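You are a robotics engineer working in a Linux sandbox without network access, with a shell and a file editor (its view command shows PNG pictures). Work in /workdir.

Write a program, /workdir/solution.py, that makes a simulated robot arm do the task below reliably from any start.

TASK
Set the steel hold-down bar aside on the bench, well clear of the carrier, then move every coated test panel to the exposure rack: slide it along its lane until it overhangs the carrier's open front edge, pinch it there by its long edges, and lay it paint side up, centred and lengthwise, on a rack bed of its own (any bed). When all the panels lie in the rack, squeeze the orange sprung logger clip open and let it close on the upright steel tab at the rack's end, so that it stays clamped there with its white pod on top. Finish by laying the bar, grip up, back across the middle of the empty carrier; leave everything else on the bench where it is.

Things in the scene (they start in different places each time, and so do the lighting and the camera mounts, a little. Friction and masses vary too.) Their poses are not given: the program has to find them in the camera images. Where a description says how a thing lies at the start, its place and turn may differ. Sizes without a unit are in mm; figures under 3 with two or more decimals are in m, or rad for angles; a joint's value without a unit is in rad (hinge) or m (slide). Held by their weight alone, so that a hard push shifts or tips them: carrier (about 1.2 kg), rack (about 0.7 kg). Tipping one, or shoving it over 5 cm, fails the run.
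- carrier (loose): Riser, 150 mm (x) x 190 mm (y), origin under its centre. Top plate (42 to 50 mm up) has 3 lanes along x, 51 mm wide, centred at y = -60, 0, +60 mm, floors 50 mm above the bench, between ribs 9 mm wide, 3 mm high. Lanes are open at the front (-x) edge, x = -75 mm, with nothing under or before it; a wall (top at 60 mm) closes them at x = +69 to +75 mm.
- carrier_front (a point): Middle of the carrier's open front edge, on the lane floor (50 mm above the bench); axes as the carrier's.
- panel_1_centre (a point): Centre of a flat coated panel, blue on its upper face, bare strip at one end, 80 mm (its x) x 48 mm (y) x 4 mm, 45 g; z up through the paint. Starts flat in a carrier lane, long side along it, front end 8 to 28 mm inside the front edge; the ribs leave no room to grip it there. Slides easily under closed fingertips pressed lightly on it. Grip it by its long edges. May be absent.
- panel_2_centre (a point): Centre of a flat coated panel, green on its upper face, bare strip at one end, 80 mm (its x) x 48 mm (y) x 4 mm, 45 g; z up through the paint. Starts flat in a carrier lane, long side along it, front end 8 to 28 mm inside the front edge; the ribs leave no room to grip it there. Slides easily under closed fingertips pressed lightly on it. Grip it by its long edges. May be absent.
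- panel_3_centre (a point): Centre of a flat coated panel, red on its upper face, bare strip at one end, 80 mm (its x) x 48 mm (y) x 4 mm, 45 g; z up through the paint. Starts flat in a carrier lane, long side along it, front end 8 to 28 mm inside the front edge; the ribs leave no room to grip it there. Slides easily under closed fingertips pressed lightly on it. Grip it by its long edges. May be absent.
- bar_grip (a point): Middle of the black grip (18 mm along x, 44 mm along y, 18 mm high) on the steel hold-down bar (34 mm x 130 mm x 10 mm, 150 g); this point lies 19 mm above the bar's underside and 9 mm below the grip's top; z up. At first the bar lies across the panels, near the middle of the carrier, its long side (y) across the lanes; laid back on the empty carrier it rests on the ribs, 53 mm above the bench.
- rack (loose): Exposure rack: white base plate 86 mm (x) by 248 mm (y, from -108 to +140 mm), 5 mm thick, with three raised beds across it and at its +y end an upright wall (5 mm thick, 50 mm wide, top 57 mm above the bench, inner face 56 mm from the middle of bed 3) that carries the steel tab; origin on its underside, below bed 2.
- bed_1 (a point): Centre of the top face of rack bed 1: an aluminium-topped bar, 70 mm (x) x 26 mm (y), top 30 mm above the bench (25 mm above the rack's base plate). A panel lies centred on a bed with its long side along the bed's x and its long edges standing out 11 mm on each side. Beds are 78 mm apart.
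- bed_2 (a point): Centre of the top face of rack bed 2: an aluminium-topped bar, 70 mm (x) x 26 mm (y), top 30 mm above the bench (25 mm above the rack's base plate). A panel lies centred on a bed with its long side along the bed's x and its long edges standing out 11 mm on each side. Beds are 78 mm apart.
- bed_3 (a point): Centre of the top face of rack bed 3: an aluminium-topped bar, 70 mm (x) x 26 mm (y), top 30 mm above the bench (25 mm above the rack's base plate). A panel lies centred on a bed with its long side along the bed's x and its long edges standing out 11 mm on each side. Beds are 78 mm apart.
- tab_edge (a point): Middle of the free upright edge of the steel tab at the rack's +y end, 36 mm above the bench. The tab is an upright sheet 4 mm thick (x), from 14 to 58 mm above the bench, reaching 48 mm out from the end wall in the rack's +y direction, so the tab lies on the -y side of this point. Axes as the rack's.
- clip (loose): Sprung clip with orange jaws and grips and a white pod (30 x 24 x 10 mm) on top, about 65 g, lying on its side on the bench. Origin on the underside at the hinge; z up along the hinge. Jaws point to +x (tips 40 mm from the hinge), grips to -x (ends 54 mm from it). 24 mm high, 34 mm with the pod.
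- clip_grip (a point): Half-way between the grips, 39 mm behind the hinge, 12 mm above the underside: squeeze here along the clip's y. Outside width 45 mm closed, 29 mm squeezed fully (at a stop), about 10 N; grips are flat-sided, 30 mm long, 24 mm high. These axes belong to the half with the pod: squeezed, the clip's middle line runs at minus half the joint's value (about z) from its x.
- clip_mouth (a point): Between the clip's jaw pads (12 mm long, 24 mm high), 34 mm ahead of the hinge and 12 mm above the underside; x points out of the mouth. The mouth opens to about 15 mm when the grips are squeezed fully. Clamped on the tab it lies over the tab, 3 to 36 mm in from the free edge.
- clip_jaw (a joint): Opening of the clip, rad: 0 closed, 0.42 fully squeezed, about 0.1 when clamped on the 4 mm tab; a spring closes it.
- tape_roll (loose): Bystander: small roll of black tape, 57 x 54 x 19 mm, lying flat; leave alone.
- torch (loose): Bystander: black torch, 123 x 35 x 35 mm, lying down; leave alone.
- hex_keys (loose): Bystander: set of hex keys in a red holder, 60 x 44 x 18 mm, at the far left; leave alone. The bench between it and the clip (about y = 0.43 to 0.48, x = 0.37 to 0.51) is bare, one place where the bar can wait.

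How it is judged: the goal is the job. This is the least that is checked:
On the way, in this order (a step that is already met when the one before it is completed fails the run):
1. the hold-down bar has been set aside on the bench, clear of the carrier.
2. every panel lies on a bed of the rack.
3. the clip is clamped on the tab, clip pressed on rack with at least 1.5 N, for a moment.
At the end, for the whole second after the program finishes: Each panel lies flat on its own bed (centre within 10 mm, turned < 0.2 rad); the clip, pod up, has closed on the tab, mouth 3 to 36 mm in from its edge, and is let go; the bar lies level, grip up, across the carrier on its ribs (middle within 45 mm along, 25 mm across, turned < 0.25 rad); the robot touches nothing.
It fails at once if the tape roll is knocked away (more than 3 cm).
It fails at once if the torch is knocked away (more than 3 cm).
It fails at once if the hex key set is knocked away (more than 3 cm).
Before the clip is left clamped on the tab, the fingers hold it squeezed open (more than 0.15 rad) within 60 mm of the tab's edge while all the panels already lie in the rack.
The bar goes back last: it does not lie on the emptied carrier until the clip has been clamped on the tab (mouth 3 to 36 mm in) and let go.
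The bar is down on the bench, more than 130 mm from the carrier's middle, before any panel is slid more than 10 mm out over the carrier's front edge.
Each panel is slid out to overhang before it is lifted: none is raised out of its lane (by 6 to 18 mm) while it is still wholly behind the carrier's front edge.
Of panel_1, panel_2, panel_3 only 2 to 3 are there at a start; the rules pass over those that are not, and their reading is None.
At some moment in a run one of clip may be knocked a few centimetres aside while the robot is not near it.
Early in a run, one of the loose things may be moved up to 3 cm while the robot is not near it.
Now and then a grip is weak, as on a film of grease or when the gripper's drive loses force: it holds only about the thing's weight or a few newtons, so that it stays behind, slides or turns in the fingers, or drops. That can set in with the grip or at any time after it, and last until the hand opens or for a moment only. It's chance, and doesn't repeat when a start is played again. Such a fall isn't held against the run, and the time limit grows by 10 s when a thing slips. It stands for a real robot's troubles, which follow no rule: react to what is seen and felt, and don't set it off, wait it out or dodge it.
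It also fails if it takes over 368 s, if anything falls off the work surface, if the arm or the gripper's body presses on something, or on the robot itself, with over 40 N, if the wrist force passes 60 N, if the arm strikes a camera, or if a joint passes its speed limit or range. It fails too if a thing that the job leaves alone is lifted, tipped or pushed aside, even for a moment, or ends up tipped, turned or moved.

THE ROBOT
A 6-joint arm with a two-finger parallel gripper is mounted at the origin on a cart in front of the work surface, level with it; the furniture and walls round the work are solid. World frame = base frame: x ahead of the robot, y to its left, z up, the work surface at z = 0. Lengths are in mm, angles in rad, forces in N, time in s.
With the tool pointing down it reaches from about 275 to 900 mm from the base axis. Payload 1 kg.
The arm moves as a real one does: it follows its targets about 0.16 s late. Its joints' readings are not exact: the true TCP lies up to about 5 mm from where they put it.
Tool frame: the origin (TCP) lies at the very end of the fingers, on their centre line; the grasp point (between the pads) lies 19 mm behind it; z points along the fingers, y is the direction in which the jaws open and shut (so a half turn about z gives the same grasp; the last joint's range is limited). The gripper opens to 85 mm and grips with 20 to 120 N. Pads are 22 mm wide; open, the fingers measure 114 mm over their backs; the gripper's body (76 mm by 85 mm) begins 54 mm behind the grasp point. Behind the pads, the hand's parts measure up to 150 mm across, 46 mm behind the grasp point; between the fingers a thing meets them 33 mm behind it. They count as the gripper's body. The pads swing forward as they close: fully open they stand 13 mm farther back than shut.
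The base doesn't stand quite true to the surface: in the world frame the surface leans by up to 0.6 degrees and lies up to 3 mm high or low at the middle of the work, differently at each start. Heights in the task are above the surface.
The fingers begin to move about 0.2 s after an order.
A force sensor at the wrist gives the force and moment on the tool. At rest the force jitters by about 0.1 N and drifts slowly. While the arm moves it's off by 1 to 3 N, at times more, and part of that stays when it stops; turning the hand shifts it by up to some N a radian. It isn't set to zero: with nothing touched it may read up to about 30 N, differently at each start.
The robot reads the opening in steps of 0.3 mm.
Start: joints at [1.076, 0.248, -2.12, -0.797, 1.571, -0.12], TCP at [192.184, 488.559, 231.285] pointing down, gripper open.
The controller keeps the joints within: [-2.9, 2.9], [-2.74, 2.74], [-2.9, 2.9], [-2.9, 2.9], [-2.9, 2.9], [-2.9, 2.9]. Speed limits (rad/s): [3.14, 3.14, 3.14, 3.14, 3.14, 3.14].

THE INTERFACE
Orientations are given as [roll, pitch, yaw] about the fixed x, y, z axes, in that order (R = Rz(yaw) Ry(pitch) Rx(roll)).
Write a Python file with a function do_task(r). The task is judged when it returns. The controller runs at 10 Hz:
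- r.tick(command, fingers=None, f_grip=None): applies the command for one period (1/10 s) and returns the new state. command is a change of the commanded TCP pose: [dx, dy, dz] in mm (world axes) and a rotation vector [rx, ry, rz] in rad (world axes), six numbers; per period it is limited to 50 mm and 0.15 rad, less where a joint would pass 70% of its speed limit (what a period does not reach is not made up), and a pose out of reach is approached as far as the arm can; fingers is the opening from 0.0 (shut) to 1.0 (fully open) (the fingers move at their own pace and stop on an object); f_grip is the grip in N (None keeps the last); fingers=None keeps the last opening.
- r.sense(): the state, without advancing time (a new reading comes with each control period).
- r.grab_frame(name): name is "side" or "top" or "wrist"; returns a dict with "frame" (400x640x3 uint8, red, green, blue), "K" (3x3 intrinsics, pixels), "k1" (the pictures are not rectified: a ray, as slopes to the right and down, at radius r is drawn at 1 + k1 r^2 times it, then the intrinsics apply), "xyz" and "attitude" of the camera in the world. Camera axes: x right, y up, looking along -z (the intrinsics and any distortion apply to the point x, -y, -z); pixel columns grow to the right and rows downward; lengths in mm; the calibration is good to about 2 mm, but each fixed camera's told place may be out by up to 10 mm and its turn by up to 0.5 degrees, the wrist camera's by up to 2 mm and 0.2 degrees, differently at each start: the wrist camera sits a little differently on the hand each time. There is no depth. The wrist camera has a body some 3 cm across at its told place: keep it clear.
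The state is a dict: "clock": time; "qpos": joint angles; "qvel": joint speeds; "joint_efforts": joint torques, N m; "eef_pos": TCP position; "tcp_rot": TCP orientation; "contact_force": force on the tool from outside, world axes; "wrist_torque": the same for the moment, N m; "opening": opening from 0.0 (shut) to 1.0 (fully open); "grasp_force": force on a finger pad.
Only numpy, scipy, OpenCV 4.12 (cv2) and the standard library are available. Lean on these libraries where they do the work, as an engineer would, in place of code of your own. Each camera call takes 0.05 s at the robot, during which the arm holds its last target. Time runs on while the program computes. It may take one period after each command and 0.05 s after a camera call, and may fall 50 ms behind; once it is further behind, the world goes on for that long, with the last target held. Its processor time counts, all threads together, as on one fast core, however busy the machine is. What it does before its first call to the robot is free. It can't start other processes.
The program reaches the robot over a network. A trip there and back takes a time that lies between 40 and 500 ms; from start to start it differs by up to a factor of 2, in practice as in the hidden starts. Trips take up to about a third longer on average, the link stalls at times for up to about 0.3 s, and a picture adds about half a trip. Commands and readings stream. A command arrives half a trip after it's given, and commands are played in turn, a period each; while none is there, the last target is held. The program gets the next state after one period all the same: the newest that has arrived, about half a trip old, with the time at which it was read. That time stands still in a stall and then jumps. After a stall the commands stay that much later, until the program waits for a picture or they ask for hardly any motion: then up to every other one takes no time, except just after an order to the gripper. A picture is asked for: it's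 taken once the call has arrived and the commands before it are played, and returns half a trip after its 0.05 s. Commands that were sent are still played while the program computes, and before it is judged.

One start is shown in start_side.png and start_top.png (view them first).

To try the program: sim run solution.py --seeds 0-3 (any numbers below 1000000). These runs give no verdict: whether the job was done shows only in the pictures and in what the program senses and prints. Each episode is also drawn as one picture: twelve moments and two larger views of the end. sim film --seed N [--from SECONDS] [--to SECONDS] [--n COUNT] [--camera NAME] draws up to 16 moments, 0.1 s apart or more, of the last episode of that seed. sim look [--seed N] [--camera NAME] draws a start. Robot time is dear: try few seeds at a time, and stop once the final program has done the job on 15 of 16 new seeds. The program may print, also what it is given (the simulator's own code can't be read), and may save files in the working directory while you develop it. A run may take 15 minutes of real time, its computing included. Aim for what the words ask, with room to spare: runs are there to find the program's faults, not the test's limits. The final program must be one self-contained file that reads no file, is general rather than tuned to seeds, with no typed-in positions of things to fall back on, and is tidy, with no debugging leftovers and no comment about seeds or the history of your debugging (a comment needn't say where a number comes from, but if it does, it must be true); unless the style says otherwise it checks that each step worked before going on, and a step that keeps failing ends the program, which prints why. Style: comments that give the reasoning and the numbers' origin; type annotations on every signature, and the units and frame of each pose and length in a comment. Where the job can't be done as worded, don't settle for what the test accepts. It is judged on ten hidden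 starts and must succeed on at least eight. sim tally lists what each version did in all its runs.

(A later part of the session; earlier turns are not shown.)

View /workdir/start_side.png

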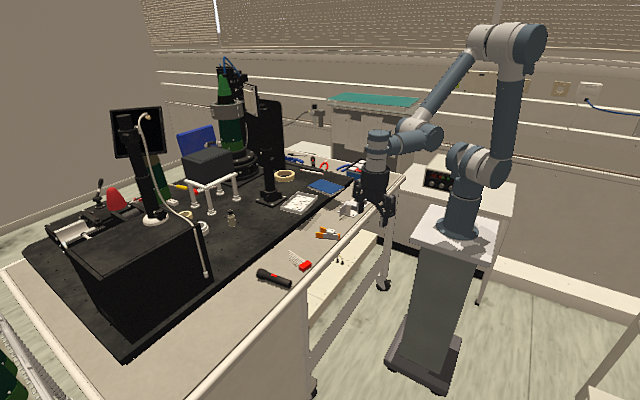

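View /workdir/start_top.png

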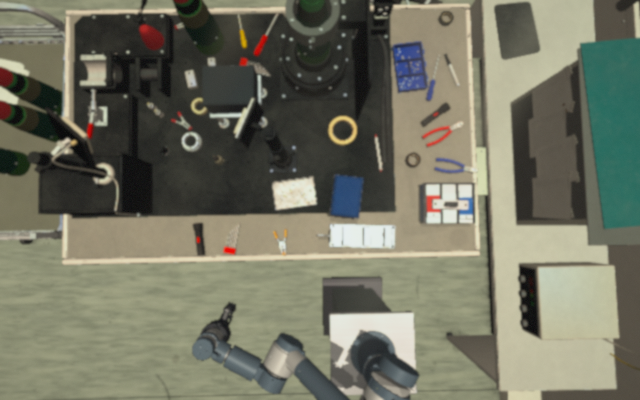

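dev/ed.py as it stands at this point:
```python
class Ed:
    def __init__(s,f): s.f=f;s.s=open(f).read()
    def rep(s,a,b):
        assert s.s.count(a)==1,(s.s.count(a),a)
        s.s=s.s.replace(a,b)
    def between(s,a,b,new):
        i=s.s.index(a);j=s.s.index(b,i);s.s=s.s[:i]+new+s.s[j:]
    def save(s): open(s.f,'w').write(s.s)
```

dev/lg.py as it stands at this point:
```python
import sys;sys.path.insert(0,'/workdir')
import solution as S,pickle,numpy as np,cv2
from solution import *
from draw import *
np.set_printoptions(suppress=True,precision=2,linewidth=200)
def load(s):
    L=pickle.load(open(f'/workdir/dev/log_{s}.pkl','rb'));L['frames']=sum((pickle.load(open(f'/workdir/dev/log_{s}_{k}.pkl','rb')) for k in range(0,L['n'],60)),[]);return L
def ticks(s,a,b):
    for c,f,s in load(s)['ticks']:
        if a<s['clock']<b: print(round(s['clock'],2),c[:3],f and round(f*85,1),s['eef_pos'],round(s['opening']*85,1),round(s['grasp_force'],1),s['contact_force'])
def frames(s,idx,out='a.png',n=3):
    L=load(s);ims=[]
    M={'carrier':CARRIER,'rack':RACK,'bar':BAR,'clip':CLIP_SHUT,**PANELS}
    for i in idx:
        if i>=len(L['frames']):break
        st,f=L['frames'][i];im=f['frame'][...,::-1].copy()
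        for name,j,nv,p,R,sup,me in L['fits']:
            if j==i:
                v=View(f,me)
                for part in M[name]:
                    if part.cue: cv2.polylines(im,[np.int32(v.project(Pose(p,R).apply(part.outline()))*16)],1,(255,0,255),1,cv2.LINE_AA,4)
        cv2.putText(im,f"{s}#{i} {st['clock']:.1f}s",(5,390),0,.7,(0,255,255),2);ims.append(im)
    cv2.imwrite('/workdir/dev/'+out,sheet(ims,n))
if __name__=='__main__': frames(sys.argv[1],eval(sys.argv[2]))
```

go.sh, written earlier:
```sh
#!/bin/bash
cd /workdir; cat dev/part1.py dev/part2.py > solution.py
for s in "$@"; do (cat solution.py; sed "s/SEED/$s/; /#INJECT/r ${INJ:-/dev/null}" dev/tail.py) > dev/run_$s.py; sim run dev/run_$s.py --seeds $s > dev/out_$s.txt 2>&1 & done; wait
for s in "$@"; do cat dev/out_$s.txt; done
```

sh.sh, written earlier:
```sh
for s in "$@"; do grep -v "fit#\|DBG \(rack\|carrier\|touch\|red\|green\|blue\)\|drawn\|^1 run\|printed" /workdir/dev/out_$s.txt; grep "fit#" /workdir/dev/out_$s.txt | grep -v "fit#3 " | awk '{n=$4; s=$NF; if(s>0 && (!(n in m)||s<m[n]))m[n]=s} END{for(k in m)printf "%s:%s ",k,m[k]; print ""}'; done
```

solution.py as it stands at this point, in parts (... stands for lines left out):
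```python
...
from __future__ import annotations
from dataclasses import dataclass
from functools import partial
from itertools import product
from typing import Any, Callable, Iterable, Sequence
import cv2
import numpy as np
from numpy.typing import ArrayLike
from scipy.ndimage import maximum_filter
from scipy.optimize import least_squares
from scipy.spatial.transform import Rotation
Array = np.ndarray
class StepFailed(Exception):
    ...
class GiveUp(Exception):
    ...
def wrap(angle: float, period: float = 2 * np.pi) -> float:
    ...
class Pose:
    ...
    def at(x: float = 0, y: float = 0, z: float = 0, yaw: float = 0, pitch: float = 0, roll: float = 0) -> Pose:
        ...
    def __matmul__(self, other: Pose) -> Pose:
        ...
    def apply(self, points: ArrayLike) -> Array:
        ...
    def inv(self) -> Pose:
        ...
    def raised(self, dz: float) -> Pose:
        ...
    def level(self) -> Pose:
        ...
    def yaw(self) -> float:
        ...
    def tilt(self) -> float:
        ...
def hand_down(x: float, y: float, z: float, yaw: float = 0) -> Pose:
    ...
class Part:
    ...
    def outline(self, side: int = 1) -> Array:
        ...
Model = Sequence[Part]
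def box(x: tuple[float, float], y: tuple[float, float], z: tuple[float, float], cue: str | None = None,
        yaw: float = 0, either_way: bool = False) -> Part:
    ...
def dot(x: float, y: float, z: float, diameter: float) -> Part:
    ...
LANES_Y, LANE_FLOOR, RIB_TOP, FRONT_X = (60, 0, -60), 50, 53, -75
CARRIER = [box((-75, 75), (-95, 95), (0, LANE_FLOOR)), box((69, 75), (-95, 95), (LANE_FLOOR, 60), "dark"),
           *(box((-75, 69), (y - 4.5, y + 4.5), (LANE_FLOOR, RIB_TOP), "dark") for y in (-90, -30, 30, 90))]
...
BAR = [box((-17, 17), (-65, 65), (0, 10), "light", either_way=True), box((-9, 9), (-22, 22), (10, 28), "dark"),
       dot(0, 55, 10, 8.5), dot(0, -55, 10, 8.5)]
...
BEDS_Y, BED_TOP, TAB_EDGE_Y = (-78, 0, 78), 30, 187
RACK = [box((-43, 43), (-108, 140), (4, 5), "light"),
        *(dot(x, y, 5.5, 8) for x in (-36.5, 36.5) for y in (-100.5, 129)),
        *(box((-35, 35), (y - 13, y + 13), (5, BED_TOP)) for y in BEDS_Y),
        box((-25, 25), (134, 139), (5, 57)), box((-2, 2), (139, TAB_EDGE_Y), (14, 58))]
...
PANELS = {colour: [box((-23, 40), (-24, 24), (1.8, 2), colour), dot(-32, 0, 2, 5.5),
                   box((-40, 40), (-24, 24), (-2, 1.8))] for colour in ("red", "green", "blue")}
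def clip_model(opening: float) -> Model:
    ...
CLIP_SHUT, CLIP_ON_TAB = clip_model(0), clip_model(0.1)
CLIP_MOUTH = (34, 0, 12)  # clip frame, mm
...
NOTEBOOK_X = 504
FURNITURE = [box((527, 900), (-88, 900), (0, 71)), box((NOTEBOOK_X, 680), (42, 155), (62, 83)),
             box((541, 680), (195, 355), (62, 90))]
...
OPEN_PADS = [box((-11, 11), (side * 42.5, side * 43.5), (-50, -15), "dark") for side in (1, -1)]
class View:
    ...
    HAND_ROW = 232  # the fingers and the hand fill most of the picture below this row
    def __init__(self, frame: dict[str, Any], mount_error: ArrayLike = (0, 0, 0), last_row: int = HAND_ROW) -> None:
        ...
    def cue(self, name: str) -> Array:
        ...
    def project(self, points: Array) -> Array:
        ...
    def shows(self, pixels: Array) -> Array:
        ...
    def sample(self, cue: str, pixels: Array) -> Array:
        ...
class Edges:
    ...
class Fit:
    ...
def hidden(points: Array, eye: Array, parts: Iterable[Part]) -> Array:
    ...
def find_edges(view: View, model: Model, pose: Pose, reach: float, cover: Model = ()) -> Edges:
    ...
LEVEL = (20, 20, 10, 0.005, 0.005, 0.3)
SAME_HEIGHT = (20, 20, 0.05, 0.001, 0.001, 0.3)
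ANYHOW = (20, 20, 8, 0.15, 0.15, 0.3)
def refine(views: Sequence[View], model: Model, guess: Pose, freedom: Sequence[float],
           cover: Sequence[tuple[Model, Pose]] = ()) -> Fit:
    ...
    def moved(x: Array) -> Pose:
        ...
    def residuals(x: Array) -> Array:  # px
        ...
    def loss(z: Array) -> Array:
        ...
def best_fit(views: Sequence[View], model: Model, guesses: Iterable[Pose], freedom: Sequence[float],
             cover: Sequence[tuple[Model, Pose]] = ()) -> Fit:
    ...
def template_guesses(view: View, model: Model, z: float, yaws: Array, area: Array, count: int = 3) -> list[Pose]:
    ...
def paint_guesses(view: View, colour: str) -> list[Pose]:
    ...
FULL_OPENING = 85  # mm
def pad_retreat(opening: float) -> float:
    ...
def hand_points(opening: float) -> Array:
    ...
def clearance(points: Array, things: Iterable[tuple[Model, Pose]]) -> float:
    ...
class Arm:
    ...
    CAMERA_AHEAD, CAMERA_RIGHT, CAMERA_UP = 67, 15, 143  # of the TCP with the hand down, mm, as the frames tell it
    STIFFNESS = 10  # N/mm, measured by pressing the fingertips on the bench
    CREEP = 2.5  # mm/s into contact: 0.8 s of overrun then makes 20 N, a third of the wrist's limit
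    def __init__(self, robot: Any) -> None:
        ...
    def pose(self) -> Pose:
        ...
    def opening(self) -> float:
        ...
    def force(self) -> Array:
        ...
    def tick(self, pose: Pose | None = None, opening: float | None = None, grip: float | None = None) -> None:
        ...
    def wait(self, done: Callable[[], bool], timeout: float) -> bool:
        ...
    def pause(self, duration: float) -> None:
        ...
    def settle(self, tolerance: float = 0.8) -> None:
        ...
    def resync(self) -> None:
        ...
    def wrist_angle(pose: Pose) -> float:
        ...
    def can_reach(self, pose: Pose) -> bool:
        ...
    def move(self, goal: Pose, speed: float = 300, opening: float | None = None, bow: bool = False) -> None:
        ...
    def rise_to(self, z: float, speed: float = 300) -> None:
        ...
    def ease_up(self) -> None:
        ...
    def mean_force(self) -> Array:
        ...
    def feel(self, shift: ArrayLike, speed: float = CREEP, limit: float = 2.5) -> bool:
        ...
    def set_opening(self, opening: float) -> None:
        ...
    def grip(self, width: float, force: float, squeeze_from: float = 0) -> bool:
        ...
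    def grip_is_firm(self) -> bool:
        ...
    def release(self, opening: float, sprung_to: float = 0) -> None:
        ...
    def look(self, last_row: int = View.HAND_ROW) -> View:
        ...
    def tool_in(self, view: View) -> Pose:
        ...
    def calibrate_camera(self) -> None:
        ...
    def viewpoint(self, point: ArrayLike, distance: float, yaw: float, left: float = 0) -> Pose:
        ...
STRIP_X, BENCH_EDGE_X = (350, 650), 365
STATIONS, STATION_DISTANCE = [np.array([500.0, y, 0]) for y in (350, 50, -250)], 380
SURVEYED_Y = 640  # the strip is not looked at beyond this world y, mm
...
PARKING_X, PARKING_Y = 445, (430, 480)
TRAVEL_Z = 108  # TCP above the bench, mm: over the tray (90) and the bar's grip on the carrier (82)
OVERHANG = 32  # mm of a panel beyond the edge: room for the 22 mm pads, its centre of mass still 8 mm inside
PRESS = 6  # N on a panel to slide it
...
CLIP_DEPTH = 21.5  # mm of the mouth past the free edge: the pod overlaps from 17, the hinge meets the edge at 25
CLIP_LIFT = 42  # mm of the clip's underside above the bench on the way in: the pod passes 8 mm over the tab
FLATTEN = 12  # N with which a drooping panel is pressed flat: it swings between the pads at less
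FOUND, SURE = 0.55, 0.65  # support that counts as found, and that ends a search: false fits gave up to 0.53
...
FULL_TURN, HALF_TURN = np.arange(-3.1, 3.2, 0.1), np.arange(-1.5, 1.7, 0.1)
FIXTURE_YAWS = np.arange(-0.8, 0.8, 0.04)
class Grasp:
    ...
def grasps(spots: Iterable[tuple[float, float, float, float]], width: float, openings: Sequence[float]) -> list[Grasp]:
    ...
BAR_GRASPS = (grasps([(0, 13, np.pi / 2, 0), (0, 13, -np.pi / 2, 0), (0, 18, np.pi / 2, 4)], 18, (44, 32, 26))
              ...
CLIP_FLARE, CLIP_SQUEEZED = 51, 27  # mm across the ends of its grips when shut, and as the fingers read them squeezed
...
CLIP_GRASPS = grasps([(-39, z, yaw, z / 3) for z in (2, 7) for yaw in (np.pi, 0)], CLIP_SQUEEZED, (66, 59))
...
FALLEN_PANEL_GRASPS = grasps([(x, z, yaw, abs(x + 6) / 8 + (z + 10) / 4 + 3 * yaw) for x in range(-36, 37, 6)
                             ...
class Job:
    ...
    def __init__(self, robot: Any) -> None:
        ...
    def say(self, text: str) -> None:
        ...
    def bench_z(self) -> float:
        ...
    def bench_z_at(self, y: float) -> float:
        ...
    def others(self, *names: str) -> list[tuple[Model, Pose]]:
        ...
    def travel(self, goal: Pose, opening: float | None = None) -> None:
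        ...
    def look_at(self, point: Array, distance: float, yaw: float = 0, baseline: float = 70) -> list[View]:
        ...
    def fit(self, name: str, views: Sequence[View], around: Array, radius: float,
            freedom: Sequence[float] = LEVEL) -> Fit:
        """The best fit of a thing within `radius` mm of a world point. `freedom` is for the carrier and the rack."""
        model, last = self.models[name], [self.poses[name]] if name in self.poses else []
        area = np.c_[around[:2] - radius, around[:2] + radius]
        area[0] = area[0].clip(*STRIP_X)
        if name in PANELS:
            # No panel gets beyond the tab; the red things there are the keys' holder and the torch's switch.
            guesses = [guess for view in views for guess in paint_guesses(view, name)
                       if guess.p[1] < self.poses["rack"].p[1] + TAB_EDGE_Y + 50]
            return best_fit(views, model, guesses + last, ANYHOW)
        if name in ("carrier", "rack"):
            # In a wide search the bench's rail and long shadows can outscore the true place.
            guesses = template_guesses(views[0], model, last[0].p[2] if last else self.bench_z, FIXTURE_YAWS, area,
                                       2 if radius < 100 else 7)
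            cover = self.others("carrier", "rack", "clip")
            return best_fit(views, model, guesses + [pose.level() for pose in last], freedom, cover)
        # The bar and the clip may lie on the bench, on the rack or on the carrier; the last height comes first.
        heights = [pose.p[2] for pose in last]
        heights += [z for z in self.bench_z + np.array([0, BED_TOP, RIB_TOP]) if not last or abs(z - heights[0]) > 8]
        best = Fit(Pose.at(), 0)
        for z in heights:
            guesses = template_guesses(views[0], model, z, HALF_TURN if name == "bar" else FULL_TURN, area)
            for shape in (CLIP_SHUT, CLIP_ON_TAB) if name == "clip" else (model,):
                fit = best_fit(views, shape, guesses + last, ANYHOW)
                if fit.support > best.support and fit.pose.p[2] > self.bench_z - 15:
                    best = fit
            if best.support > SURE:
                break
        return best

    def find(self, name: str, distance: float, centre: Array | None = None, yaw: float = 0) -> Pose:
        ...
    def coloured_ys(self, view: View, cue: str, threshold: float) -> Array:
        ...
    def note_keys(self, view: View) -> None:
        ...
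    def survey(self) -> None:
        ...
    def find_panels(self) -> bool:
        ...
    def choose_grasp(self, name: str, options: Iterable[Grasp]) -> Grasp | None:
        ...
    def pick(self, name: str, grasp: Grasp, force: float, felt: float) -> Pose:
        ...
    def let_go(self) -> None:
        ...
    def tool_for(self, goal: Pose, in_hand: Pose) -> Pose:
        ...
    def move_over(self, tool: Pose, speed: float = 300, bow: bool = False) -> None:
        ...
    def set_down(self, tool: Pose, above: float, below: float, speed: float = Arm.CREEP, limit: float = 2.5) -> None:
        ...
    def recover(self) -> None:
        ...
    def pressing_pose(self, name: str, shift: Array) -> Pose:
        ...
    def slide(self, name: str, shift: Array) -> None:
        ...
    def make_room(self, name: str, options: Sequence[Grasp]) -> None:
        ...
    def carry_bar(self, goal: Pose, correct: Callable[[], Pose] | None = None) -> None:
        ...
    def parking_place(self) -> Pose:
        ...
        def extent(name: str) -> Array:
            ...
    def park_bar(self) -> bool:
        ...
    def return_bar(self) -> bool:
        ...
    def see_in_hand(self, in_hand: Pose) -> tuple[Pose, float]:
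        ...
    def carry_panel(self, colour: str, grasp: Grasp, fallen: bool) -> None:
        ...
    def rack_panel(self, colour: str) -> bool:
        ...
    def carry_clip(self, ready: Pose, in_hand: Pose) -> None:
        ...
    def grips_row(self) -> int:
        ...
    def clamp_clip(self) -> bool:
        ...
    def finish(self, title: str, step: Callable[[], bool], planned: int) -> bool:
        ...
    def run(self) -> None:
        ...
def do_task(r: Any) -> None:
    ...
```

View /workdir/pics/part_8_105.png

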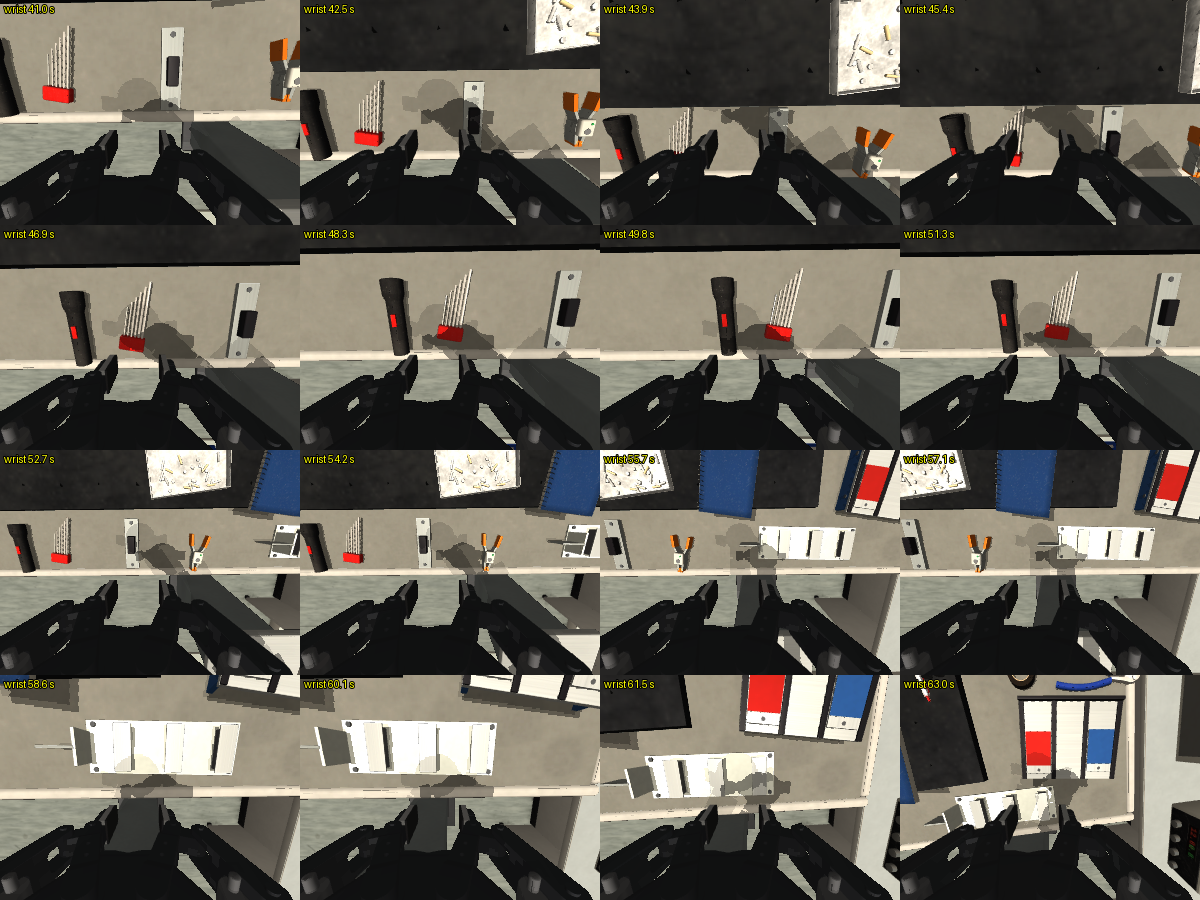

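```bash
cd /workdir; cat > dev/inj_survey.py <<'E'
def _run(self):
    self.survey()
    for n,p in self.poses.items(): self.say(f"POSE {n} {p.p} {p.yaw:.2f}")
Job.run=_run
E
cd dev; for b in "105 20 21 22" "23 24 25 26" "27 28 29 30" "31 32 33 34" "35 36 37 38"; do INJ=dev/inj_survey.py ./go.sh $b >/dev/null; done; for s in 105 $(seq 20 38); do echo == $s; grep "fit#\|giving\|Error" out_$s.txt | cut -c15-; done
```

```text
== 105
   fit#3 rack [569.93 475.    -0.  ] yaw 0.012 tilt 0.000 sup 0.82
   fit#3 carrier [460.58 507.99  -2.33] yaw -0.155 tilt 0.000 sup 0.12
   fit#3 carrier [422.54 -99.5    2.35] yaw -0.016 tilt 0.000 sup 0.18
   fit#3 carrier [ 579.79 -261.24   -0.17] yaw -0.136 tilt 0.001 sup 0.80
   fit#3 clip [439.74 214.13  -1.45] yaw -3.105 tilt 0.066 sup 0.96
== 20
   fit#3 rack [403.89 278.37   2.23] yaw -0.003 tilt 0.001 sup 0.35
   fit#3 rack [408.88  94.7   -2.31] yaw -0.081 tilt 0.001 sup 0.86
   fit#3 carrier [470.44 296.38   8.2 ] yaw 0.065 tilt 0.000 sup 0.10
   fit#3 carrier [459.16 247.41 -12.4 ] yaw 0.010 tilt 0.000 sup 0.26
   fit#3 carrier [ 516.25 -298.44    0.37] yaw -0.132 tilt 0.001 sup 0.82
   fit#3 clip [439.76 369.59  -3.3 ] yaw 2.996 tilt 0.029 sup 0.98
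== 21
   fit#3 rack [487.27 177.69   0.52] yaw -0.008 tilt 0.000 sup 0.17
   fit#3 rack [447.17 -42.35   2.37] yaw -0.112 tilt 0.001 sup 0.85
   fit#3 carrier [464.44 528.57   5.63] yaw -0.122 tilt 0.000 sup 0.15
   fit#3 carrier [471.22 205.18  10.07] yaw 0.010 tilt 0.000 sup 0.12
   fit#3 carrier [ 547.02 -292.74    1.92] yaw -0.262 tilt 0.002 sup 0.77
   fit#3 clip [431.26 270.09  -1.39] yaw -2.729 tilt 0.027 sup 0.98
== 22
   fit#3 rack [571.74 275.02   0.03] yaw 0.012 tilt 0.000 sup 0.67
   fit#3 rack [461.98  88.25  -4.86] yaw 0.012 tilt 0.000 sup 0.99
   fit#3 carrier [471.75 263.25   1.39] yaw 0.017 tilt 0.000 sup 0.12
   fit#3 carrier [ 554.42 -131.95   -2.09] yaw -0.086 tilt 0.001 sup 0.34
   fit#3 carrier [ 541.06 -250.69   -3.11] yaw -0.094 tilt 0.001 sup 0.88
   fit#3 clip [468.69 358.58  -4.67] yaw -2.657 tilt 0.024 sup 0.94
== 23
   fit#3 rack [492.6  405.54   2.63] yaw 0.070 tilt 0.000 sup 0.14
   fit#3 rack [443.46 -34.16  -0.06] yaw 0.091 tilt 0.000 sup 0.87
   fit#3 carrier [470.63 527.89  16.35] yaw 0.103 tilt 0.001 sup 0.13
   fit#3 carrier [417.01   5.3    3.92] yaw 0.091 tilt 0.000 sup 0.23
   fit#3 carrier [ 541.02 -291.96    2.56] yaw -0.258 tilt 0.001 sup 0.89
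   fit#3 clip [446.34 275.5   -0.18] yaw -2.969 tilt 0.011 sup 0.89
== 24
   fit#3 rack [412.76 189.48  18.82] yaw 0.014 tilt 0.000 sup 0.23
   fit#3 rack [435.61  57.13  -4.16] yaw -0.019 tilt 0.000 sup 0.96
   fit#3 carrier [454.69 525.24  -3.42] yaw -0.030 tilt 0.000 sup 0.15
   fit#3 carrier [ 476.83 -116.05   -7.47] yaw -0.138 tilt 0.001 sup 0.36
   fit#3 carrier [ 458.46 -232.12   -6.26] yaw -0.138 tilt 0.003 sup 0.87
   fit#3 clip [458.23 330.25  -2.64] yaw 2.702 tilt 0.043 sup 0.94
== 25
   fit#3 rack [408.88 205.27   6.67] yaw 0.004 tilt 0.000 sup 0.26
   fit#3 rack [441.41 -61.58  -1.45] yaw 0.025 tilt 0.001 sup 0.97
   fit#3 carrier [464.4  427.13 -12.25] yaw 0.005 tilt 0.000 sup 0.20
   fit#3 carrier [456.31  40.65 -22.42] yaw 0.015 tilt 0.001 sup 0.20
   fit#3 carrier [ 510.53 -316.92   -0.69] yaw -0.180 tilt 0.002 sup 0.84
   fit#3 clip [400.72 330.87  -2.08] yaw 3.008 tilt 0.038 sup 0.97
== 26
   fit#3 rack [568.77 474.7   -0.03] yaw 0.007 tilt 0.000 sup 0.73
   fit#3 rack [446.91  15.11  -4.35] yaw 0.110 tilt 0.000 sup 0.95
   fit#3 carrier [484.13 222.73  -3.36] yaw 0.114 tilt 0.000 sup 0.18
   fit#3 carrier [ 521.13 -133.81   -6.23] yaw -0.074 tilt 0.001 sup 0.42
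   fit#3 carrier [ 510.35 -251.23   -3.47] yaw -0.080 tilt 0.002 sup 0.88
   fit#3 clip [413.19 331.33  -5.6 ] yaw -3.093 tilt 0.035 sup 0.94
== 27
   fit#3 rack [488.11 259.53   6.42] yaw -0.007 tilt 0.000 sup 0.23
   fit#3 rack [481.6   61.39  -1.42] yaw -0.027 tilt 0.000 sup 0.91
   fit#3 carrier [471.41 522.85  11.91] yaw 0.020 tilt 0.001 sup 0.19
   fit#3 carrier [468.86 -11.36  -9.77] yaw -0.019 tilt 0.000 sup 0.15
   fit#3 carrier [ 545.9  -288.34   -3.69] yaw -0.193 tilt 0.004 sup 0.83
   fit#3 clip [436.38 382.87  -2.07] yaw -2.469 tilt 0.035 sup 0.96
== 28
   fit#3 rack [491.57 516.23  -0.26] yaw -0.047 tilt 0.000 sup 0.15
   fit#3 rack [428.48  81.92  -1.07] yaw 0.033 tilt 0.001 sup 0.93
   fit#3 carrier [469.78 510.46   8.27] yaw -0.044 tilt 0.000 sup 0.19
   fit#3 carrier [405.1  112.27  -3.85] yaw 0.033 tilt 0.001 sup 0.26
   fit#3 carrier [ 576.7  -274.1    -0.11] yaw -0.282 tilt 0.001 sup 0.84
   fit#3 clip [408.17 431.15  -3.83] yaw -2.861 tilt 0.059 sup 0.94
== 29
   fit#3 rack [515.51 213.33   8.81] yaw 0.047 tilt 0.000 sup 0.20
   fit#3 rack [470.53  29.34  -0.5 ] yaw -0.044 tilt 0.001 sup 0.98
   fit#3 carrier [457.62 539.75   1.57] yaw 0.014 tilt 0.001 sup 0.27
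   fit#3 carrier [443.56  66.     0.78] yaw -0.031 tilt 0.000 sup 0.20
   fit#3 carrier [ 458.93 -292.88    3.27] yaw -0.209 tilt 0.002 sup 0.88
   fit#3 clip [450.02 352.96  -2.12] yaw -2.680 tilt 0.007 sup 0.94
== 30
   fit#3 rack [571.74 212.51   0.03] yaw 0.011 tilt 0.000 sup 0.67
   fit#3 rack [474.47 -27.51  -2.99] yaw 0.119 tilt 0.001 sup 0.90
   fit#3 carrier [448.46 501.73 -15.45] yaw -0.106 tilt 0.001 sup 0.13
   fit#3 carrier [472.72  12.84   2.47] yaw 0.008 tilt 0.000 sup 0.11
   fit#3 carrier [ 514.41 -299.43   -2.02] yaw -0.114 tilt 0.000 sup 0.85
   fit#3 clip [392.73 299.68  -3.79] yaw -2.538 tilt 0.031 sup 0.88
== 31
   fit#3 rack [483.58 423.34 -10.52] yaw 0.011 tilt 0.000 sup 0.22
   fit#3 rack [469.1   8.6  -3.3] yaw 0.029 tilt 0.000 sup 0.97
   fit#3 carrier [468.56 237.37  -7.1 ] yaw 0.002 tilt 0.000 sup 0.15
   fit#3 carrier [ 553.86 -137.4    -2.48] yaw -0.152 tilt 0.000 sup 0.36
   fit#3 carrier [ 535.11 -254.67   -4.05] yaw -0.152 tilt 0.000 sup 0.85
   fit#3 clip [447.11 309.81  -2.56] yaw 2.938 tilt 0.023 sup 0.94
== 32
   fit#3 rack [486.85 326.22   3.55] yaw -0.011 tilt 0.000 sup 0.19
   fit#3 rack [464.68 124.7   -1.69] yaw -0.007 tilt 0.000 sup 0.93
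   fit#3 carrier [465.78 525.89   3.87] yaw 0.003 tilt 0.000 sup 0.14
   fit#3 carrier [466.31 213.51  -8.14] yaw 0.001 tilt 0.000 sup 0.11
   fit#3 carrier [ 509.33 -294.55   -1.68] yaw -0.198 tilt 0.001 sup 0.88
   fit#3 clip [430.16 440.25  -3.12] yaw -2.957 tilt 0.050 sup 0.89
== 33
   fit#3 rack [491.63 379.62   8.16] yaw -0.048 tilt 0.000 sup 0.19
   fit#3 rack [437.91  59.8   -2.74] yaw -0.043 tilt 0.001 sup 0.92
   fit#3 carrier [472.64 506.15  12.24] yaw 0.011 tilt 0.001 sup 0.13
   fit#3 carrier [ 557.53 -121.4    -6.65] yaw -0.210 tilt 0.001 sup 0.26
   fit#3 carrier [ 526.72 -294.44   -2.75] yaw -0.217 tilt 0.002 sup 0.88
   fit#3 clip [418.63 313.04  -2.2 ] yaw -2.790 tilt 0.022 sup 0.97
== 34
   fit#3 rack [569.87 212.36   0.05] yaw -0.057 tilt 0.000 sup 0.38
   fit#3 rack [464.44  82.41  -5.55] yaw 0.040 tilt 0.000 sup 0.94
   fit#3 carrier [467.34 271.64 -11.72] yaw 0.013 tilt 0.001 sup 0.16
   fit#3 carrier [ 486.79 -123.86   -6.76] yaw -0.089 tilt 0.001 sup 0.36
   fit#3 carrier [ 473.86 -241.06   -6.  ] yaw -0.096 tilt 0.002 sup 0.88
   fit#3 clip [406.95 318.29  -7.87] yaw -2.616 tilt 0.037 sup 0.97
== 35
   fit#3 rack [571.65 212.51   0.03] yaw 0.007 tilt 0.000 sup 0.61
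   fit#3 rack [417.52 -70.45  -4.4 ] yaw -0.029 tilt 0.000 sup 0.81
   fit#3 carrier [466.31 489.08  -0.2 ] yaw -0.020 tilt 0.000 sup 0.08
   fit#3 carrier [397.57 -30.12  -9.99] yaw -0.030 tilt 0.000 sup 0.29
   fit#3 carrier [ 552.65 -289.83   -5.45] yaw -0.005 tilt 0.003 sup 0.89
   fit#3 clip [457.45 342.43  -3.65] yaw -2.270 tilt 0.006 sup 0.88
== 36
   fit#3 rack [572.79 210.03   0.05] yaw 0.010 tilt 0.000 sup 0.72
   fit#3 rack [448.1    4.73  -1.08] yaw -0.001 tilt 0.000 sup 0.96
   fit#3 carrier [467.16 198.72 -13.51] yaw 0.001 tilt 0.000 sup 0.23
   fit#3 carrier [ 518.85 -132.02   -1.56] yaw -0.163 tilt 0.001 sup 0.33
   fit#3 carrier [ 497.19 -248.22   -0.33] yaw -0.170 tilt 0.003 sup 0.88
   fit#3 clip [416.45 288.21  -0.52] yaw -2.972 tilt 0.037 sup 0.91
== 37
   fit#3 rack [486.02 310.11  -0.47] yaw 0.009 tilt 0.000 sup 0.16
   fit#3 rack [428.76  75.84  -4.49] yaw 0.125 tilt 0.001 sup 0.93
   fit#3 carrier [464.06 506.02 -13.58] yaw -0.009 tilt 0.001 sup 0.16
   fit#3 carrier [521.62 -92.42  -0.87] yaw -0.076 tilt 0.001 sup 0.44
   fit#3 carrier [ 510.71 -211.81   -0.66] yaw -0.081 tilt 0.005 sup 0.87
   fit#3 clip [398.08 308.07  -9.01] yaw 2.816 tilt 0.050 sup 0.89
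== 38
   fit#3 rack [432.45 506.02   1.25] yaw -0.027 tilt 0.001 sup 0.21
   fit#3 rack [472.67 -11.01  -1.21] yaw -0.067 tilt 0.000 sup 0.95
   fit#3 carrier [456.9  478.01  -7.85] yaw 0.048 tilt 0.000 sup 0.12
   fit#3 carrier [446.51  30.69   3.15] yaw -0.064 tilt 0.000 sup 0.21
   fit#3 carrier [ 480.84 -295.85    0.87] yaw -0.103 tilt 0.002 sup 0.87
   fit#3 clip [406.67 408.95  -5.92] yaw -2.901 tilt 0.075 sup 0.90
```

```bash
cd /workdir/dev; cat > e5.py <<'E'
from ed import Ed
e=Ed('part2.py')
e.rep('''            cover = self.others("carrier", "rack", "clip")
''','''            # Inside the slab all of it would be hidden but for one edge, and the slab's own would pass for that.
            guesses = [guess for guess in guesses if clearance(guess.apply([[0, 0, 20]]), [(FURNITURE, Pose.at())]) > 0]
            cover = self.others("carrier", "rack", "clip")
''')
e.save()
E
python3 e5.py; cd ..; cat dev/part1.py dev/part2.py > solution.py; cd dev; cat > t10.py <<'E'
from lg import *
import sys
for s in map(int,sys.argv[1:]):
    L=load(s);V=[View(L['frames'][k][1],L['fits'][0][-1] if L['fits'] else (0,0,0)) for k in (1,2,3)]
    j=Job.__new__(Job);j.poses={};j.keys_y=SURVEYED_Y;j.models={"carrier": CARRIER, "rack": RACK, "bar": BAR, "clip": CLIP_SHUT}
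    out=f"{s:3d} "
    for name in ("rack","carrier","clip"):
        fs=[j.fit(name,[v],st,190) for v,st in zip(V,STATIONS)]
        b=max(fs,key=lambda f:f.support);j.poses[name]=b.pose
        out+=f"{name} {b.pose.p[:2].round()} "+" ".join(f"{f.support:.2f}{'*' if np.linalg.norm(f.pose.p-b.pose.p)<12 else ' '}" for f in fs)+" | "
    j.note_keys(V[0]);print(out,round(j.keys_y))
E
echo 105 $(seq 20 38) 5 6 7 9 10 11 12 13 15 16 17 | xargs -n8 -P4 python3 t10.py | sort -n
```

```text
  5 rack [462.  88.] 0.28  0.96* 0.28  | carrier [ 518. -214.] 0.18  0.34  0.88* | clip [473. 354.] 0.93* 0.29  0.32  |  491
  6 rack [425.  12.] 0.14  0.97* 0.32  | carrier [ 540. -215.] 0.20  0.24  0.87* | clip [441. 260.] 0.93* 0.57  0.33  |  537
  7 rack [442. -82.] 0.14  0.92* 0.99* | carrier [ 569. -239.] 0.17  0.10  0.86* | clip [443. 255.] 0.96* 0.76  0.30  |  503
  9 rack [473.  31.] 0.19  0.96* 0.27  | carrier [ 485. -253.] 0.20  0.38  0.88* | clip [436. 359.] 0.97* 0.22  0.33  |  542
 10 rack [464.  11.] 0.17  0.87* 0.31  | carrier [ 547. -266.] 0.14  0.16  0.89* | clip [415. 292.] 0.97* 0.22  0.29  |  496
 11 rack [424.  36.] 0.13  0.82* 0.27  | carrier [ 497. -253.] 0.17  0.41  0.87* | clip [409. 309.] 0.91* 0.26  0.30  |  505
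 12 rack [457.  94.] 0.25  0.92* 0.30  | carrier [ 565. -270.] 0.13  0.23  0.87* | clip [466. 423.] 0.85* 0.20  0.31  |  514
 13 rack [444.  33.] 0.16  0.89* 0.31  | carrier [ 477. -214.] 0.16  0.44  0.88* | clip [409. 290.] 0.96* 0.26  0.39  |  500
 15 rack [453.  61.] 0.22  1.00* 0.31  | carrier [ 505. -231.] 0.13  0.39  0.88* | clip [442. 404.] 0.93* 0.21  0.29  |  533
 16 rack [457. -72.] 0.13  0.89* 0.98* | carrier [ 579. -292.] 0.15  0.12  0.74* | clip [419. 200.] 0.79* 0.87* 0.31  |  574
 17 rack [446.  67.] 0.19  0.87* 0.37  | carrier [ 562. -260.] 0.13  0.15  0.86* | clip [415. 352.] 0.92* 0.24  0.43  |  526
 20 rack [409.  95.] 0.35  0.86* 0.31  | carrier [ 516. -298.] 0.10  0.26  0.82* | clip [440. 370.] 0.98* 0.25  0.32  |  527
 21 rack [447. -42.] 0.17  0.85* 0.38* | carrier [ 547. -293.] 0.15  0.12  0.77* | clip [431. 270.] 0.98* 0.35  0.39  |  538
 22 rack [462.  88.] 0.25  0.99* 0.33  | carrier [ 541. -251.] 0.12  0.34  0.88* | clip [469. 359.] 0.94* 0.20  0.32  |  513
 23 rack [443. -34.] 0.14  0.87* 0.33  | carrier [ 541. -292.] 0.13  0.23  0.89* | clip [446. 275.] 0.89* 0.56  0.28  |  510
 24 rack [436.  57.] 0.23  0.96* 0.33  | carrier [ 458. -232.] 0.15  0.36  0.87* | clip [458. 330.] 0.94* 0.24  0.28  |  512
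 25 rack [441. -62.] 0.26  0.97* 0.95* | carrier [ 511. -317.] 0.20  0.20  0.84* | clip [401. 331.] 0.97* 0.18  0.28  |  513
 26 rack [447.  15.] 0.26  0.95* 0.29  | carrier [ 510. -251.] 0.19  0.43  0.88* | clip [413. 331.] 0.95* 0.25  0.34  |  515
 27 rack [482.  61.] 0.23  0.91* 0.28  | carrier [ 546. -288.] 0.19  0.15  0.83* | clip [436. 383.] 0.96* 0.18  0.41  |  491
 28 rack [428.  82.] 0.15  0.93* 0.27  | carrier [ 577. -274.] 0.19  0.26  0.84* | clip [408. 431.] 0.94* 0.23  0.30  |  531
 29 rack [471.  29.] 0.20  0.98* 0.37  | carrier [ 459. -293.] 0.27  0.20  0.88* | clip [450. 353.] 0.94* 0.21  0.25  |  503
 30 rack [474. -28.] 0.31  0.90* 0.37  | carrier [ 514. -299.] 0.13  0.11  0.85* | clip [393. 300.] 0.88* 0.21  0.27  |  474
 31 rack [469.   9.] 0.22  0.97* 0.29  | carrier [ 535. -255.] 0.15  0.36  0.85* | clip [447. 310.] 0.94* 0.20  0.33  |  522
 32 rack [465. 125.] 0.19  0.93* 0.40  | carrier [ 509. -295.] 0.14  0.11  0.88* | clip [430. 440.] 0.89* 0.22  0.28  |  543
 33 rack [438.  60.] 0.19  0.92* 0.34  | carrier [ 527. -294.] 0.13  0.26  0.88* | clip [419. 313.] 0.97* 0.25  0.30  |  529
 34 rack [464.  82.] 0.21  0.94* 0.27  | carrier [ 474. -241.] 0.16  0.36  0.88* | clip [407. 318.] 0.97* 0.24  0.32  |  493
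 35 rack [415. -69.] 0.10  0.81* 0.88* | carrier [ 553. -290.] 0.09  0.27  0.88* | clip [458. 342.] 0.88* 0.22  0.22  |  525
 36 rack [448.   5.] 0.18  0.96* 0.33  | carrier [ 497. -248.] 0.23  0.33  0.88* | clip [416. 288.] 0.91* 0.23  0.35  |  551
 37 rack [429.  76.] 0.16  0.93* 0.37  | carrier [ 511. -212.] 0.16  0.44  0.87* | clip [398. 308.] 0.89* 0.29  0.25  |  535
 38 rack [473. -11.] 0.21  0.95* 0.30  | carrier [ 481. -296.] 0.12  0.21  0.87* | clip [407. 409.] 0.90* 0.21  0.25  |  544
105 rack [ 445. -109.] 0.20  0.89* 0.96* | carrier [ 580. -261.] 0.12  0.18  0.80* | clip [440. 214.] 0.96* 0.95* 0.26  |  547
```

```bash
cd /workdir/dev; cat > t11.py <<'E'
from lg import *
import sys
class A(Arm):
    def __init__(s,v): s.v=v
    def look(s,last_row=0): return s.v
for s in map(int,sys.argv[1:]):
    L=load(s);V=[View(L['frames'][k][1],L['fits'][0][-1]) for k in (1,2,3)]
    j=Job.__new__(Job);j.poses={};j.keys_y=SURVEYED_Y;j.models={"carrier": CARRIER, "rack": RACK, "bar": BAR, "clip": CLIP_SHUT};j.arm=A(V[0])
    for name,k in (("rack",1),("carrier",2),("clip",0)):
        j.poses[name]=refine(V,j.models[name],j.fit(name,[V[k]],STATIONS[k],190).pose,LEVEL).pose
    ext=lambda n:j.poses[n].apply(np.vstack([p.outline() for p in j.models[n]]))[:,1]
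    p=j.parking_place();j.poses['bar']=p
    clip,rack=ext('clip'),ext('rack')
    g=np.array([(clip.max()+25,min(j.keys_y,530)),(max(ext('carrier').max()+30,j.poses['carrier'].p[1]+153),rack.min()-15),(rack.max()+90,clip.min()-25)])
    gb=j.choose_grasp('bar',BAR_GRASPS);gc=j.choose_grasp('clip',CLIP_GRASPS)
    print(s,(g[:,1]-g[:,0]).round(),round(p.p[1]),'carrier dist',round(np.linalg.norm((p.p-j.poses['carrier'].p)[:2])),'bar',gb and (gb.opening,round(gb.cost,1)),'clip',gc and gc.opening)
E
echo 105 $(seq 20 38) 5 6 7 9 10 11 12 13 15 16 17 | xargs -n8 -P4 python3 t11.py | sort -n
```

```text
5 [ 58.  22. -71.] 462 carrier dist 679 bar (44, np.float64(0.1)) clip None
6 [193. -49. -85.] 433 carrier dist 655 bar (44, np.float64(0.1)) clip 59
7 [ 170. -123.    4.] 418 carrier dist 668 bar (44, np.float64(0.1)) clip None
9 [106.   4.   4.] 477 carrier dist 731 bar (44, np.float64(0.1)) clip 66
10 [138.  -3. -40.] 427 carrier dist 700 bar (44, np.float64(0.1)) clip 66
11 [125.  13. -56.] 442 carrier dist 697 bar (44, np.float64(0.1)) clip 66
12 [ 12.  85. -12.] -74 carrier dist 230 bar (44, np.float64(0.1)) clip None
13 [159. -29. -71.] 420 carrier dist 635 bar (44, np.float64(0.1)) clip 66
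15 [58. 11. 13.] 501 carrier dist 734 bar (44, np.float64(0.2)) clip 66
16 [280. -56. -54.] 390 carrier dist 699 bar (44, np.float64(0.1)) clip 66
17 [112.  50. -36.] 470 carrier dist 739 bar (44, np.float64(0.1)) clip 66
20 [115. 114. -59.] 469 carrier dist 771 bar (44, np.float64(0.1)) clip 66
21 [191. -29. -13.] 435 carrier dist 735 bar (44, np.float64(0.1)) clip 66
22 [ 83.  63. -59.] 471 carrier dist 728 bar (44, np.float64(0.1)) clip None
23 [175. -21.  -9.] 422 carrier dist 721 bar (44, np.float64(0.1)) clip 66
24 [130.  12. -72.] 446 carrier dist 678 bar (44, np.float64(0.1)) clip None
25 [138. -21.  58.] 444 carrier dist 764 bar (44, np.float64(0.1)) clip 66
26 [130. -13.  -7.] 450 carrier dist 704 bar (44, np.float64(0.1)) clip 66
27 [ 33.  72. -13.] -99 carrier dist 214 bar (44, np.float64(0.1)) clip 66
28 [38. 79. 25.] -82 carrier dist 233 bar (44, np.float64(0.1)) clip 66
29 [80. 45. -5.] 463 carrier dist 756 bar (44, np.float64(0.1)) clip None
30 [100.  -8.  -5.] 424 carrier dist 727 bar (44, np.float64(0.1)) clip 66
31 [168. -14. -35.] 437 carrier dist 697 bar (44, np.float64(0.1)) clip 66
32 [ 33. 143.  -4.] -70 carrier dist 233 bar (44, np.float64(0.1)) clip 66
33 [149.  77. -71.] 454 carrier dist 753 bar (44, np.float64(0.1)) clip 66
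34 [103.  46. -94.] 442 carrier dist 683 bar (44, np.float64(0.1)) clip 66
35 [102. -57.  73.] 474 carrier dist 771 bar (44, np.float64(0.1)) clip None
36 [183. -23. -35.] 439 carrier dist 689 bar (44, np.float64(0.1)) clip 66
37 [ 174.    8. -108.] 443 carrier dist 658 bar (44, np.float64(0.1)) clip None
38 [61.  6. 97.] 499 carrier dist 796 bar (44, np.float64(0.1)) clip 66
105 [ 261. -125.    1.] 400 carrier dist 675 bar (44, np.float64(0.1)) clip 66
```

```bash
cd /workdir/dev; ./go.sh 22 27 35 37 >/dev/null; bash sh.sh 22 27 35 37; for s in 22 27 35 37; do grep "fit#.* clip" out_$s.txt | tail -n +2; echo; done
```

```text
seed 22: ran (311.17 s, 19.45 s of it while the program computed)
  peaks (forces smoothed over 0.04 s; joint_speed as a share of its limit): {'wrist_N': 11.05, 'joint_speed': 0.4}
      42.8 s  bar aside: done
      51.9 s  counting the panels: done
      90.4 s  red panel onto the rack: done
     130.1 s  green panel onto the rack: done
     170.4 s  blue panel onto the rack: done
     177.8 s  dragging the clip clear
     228.8 s  clip onto the tab: done
     232.7 s  red panel onto the rack: done
     236.0 s  green panel onto the rack: done
     239.2 s  blue panel onto the rack: done
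     259.7 s  bar back: the bar did not come up firmly held
     289.6 s  bar back: done
     294.5 s  red panel onto the rack: done
     298.1 s  green panel onto the rack: done
     301.4 s  blue panel onto the rack: done
     309.0 s  clip onto the tab: done
     309.0 s  the job is done
clip:0.80 red:0.94 carrier:0.92 rack:0.88 blue:0.97 green:0.94 bar:0.69 
seed 27: ran (249.28 s, 13.89 s of it while the program computed)
  peaks (forces smoothed over 0.04 s; joint_speed as a share of its limit): {'wrist_N': 14.39, 'joint_speed': 0.41}
      45.6 s  bar aside: done
      53.9 s  counting the panels: done
      94.5 s  red panel onto the rack: done
     136.4 s  green panel onto the rack: done
     178.3 s  blue panel onto the rack: done
     220.2 s  clip onto the tab: done
     247.1 s  bar back: done
     247.1 s  the job is done
clip:0.85 red:0.98 carrier:0.91 rack:0.95 blue:0.99 green:0.86 bar:0.69 
seed 35: ran (229.88 s, 13.87 s of it while the program computed)
  peaks (forces smoothed over 0.04 s; joint_speed as a share of its limit): {'wrist_N': 8.83, 'joint_speed': 0.42}
      40.2 s  bar aside: done
      49.6 s  counting the panels: done
      86.9 s  green panel onto the rack: done
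     125.3 s  blue panel onto the rack: done
     133.3 s  dragging the clip clear
     188.7 s  clip onto the tab: done
     192.8 s  green panel onto the rack: done
     196.0 s  blue panel onto the rack: done
     227.7 s  bar back: done
     227.7 s  the job is done
clip:0.79 carrier:0.82 rack:0.80 blue:0.96 green:0.93 bar:0.76 
seed 37: ran (276.07 s, 16.7 s of it while the program computed)
  peaks (forces smoothed over 0.04 s; joint_speed as a share of its limit): {'wrist_N': 9.9, 'joint_speed': 0.39}
      43.6 s  bar aside: done
      52.5 s  counting the panels: done
      91.0 s  red panel onto the rack: done
     130.6 s  green panel onto the rack: done
     170.1 s  blue panel onto the rack: done
     177.6 s  dragging the clip clear
     232.3 s  clip onto the tab: done
     236.3 s  red panel onto the rack: done
     239.7 s  green panel onto the rack: done
     243.1 s  blue panel onto the rack: done
     273.8 s  bar back: done
     273.8 s  the job is done
clip:0.84 red:0.99 carrier:0.85 rack:0.85 blue:1.00 green:0.99 bar:0.84 
     177.8 s     fit#40 clip [468.39 358.14  -4.53] yaw -2.651 tilt 0.013 sup 0.82
     196.5 s     fit#44 clip [434.91 358.57  -4.02] yaw -2.652 tilt 0.013 sup 0.84
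     228.8 s     fit#50 clip [460.2  287.5   29.74] yaw -1.543 tilt 0.014 sup 0.82
     309.0 s     fit#72 clip [460.15 287.47  29.82] yaw -1.544 tilt 0.016 sup 0.80

     186.5 s     fit#40 clip [437.05 382.76   0.12] yaw -2.468 tilt 0.033 sup 0.86
     220.2 s     fit#46 clip [487.76 259.51  33.37] yaw -1.590 tilt 0.001 sup 0.85

     133.3 s     fit#32 clip [457.44 342.55  -1.54] yaw -2.268 tilt 0.021 sup 0.83
     153.3 s     fit#36 clip [423.86 347.87  -1.29] yaw -2.269 tilt 0.015 sup 0.82
     188.7 s     fit#42 clip [422.98 129.96  31.96] yaw -1.587 tilt 0.029 sup 0.79

     177.6 s     fit#40 clip [398.75 309.84  -5.29] yaw 2.807 tilt 0.033 sup 0.87
     196.3 s     fit#44 clip [430.85 297.37  -5.09] yaw 2.810 tilt 0.026 sup 0.84
     232.3 s     fit#50 clip [403.97 273.52  28.74] yaw -1.437 tilt 0.016 sup 0.85
```

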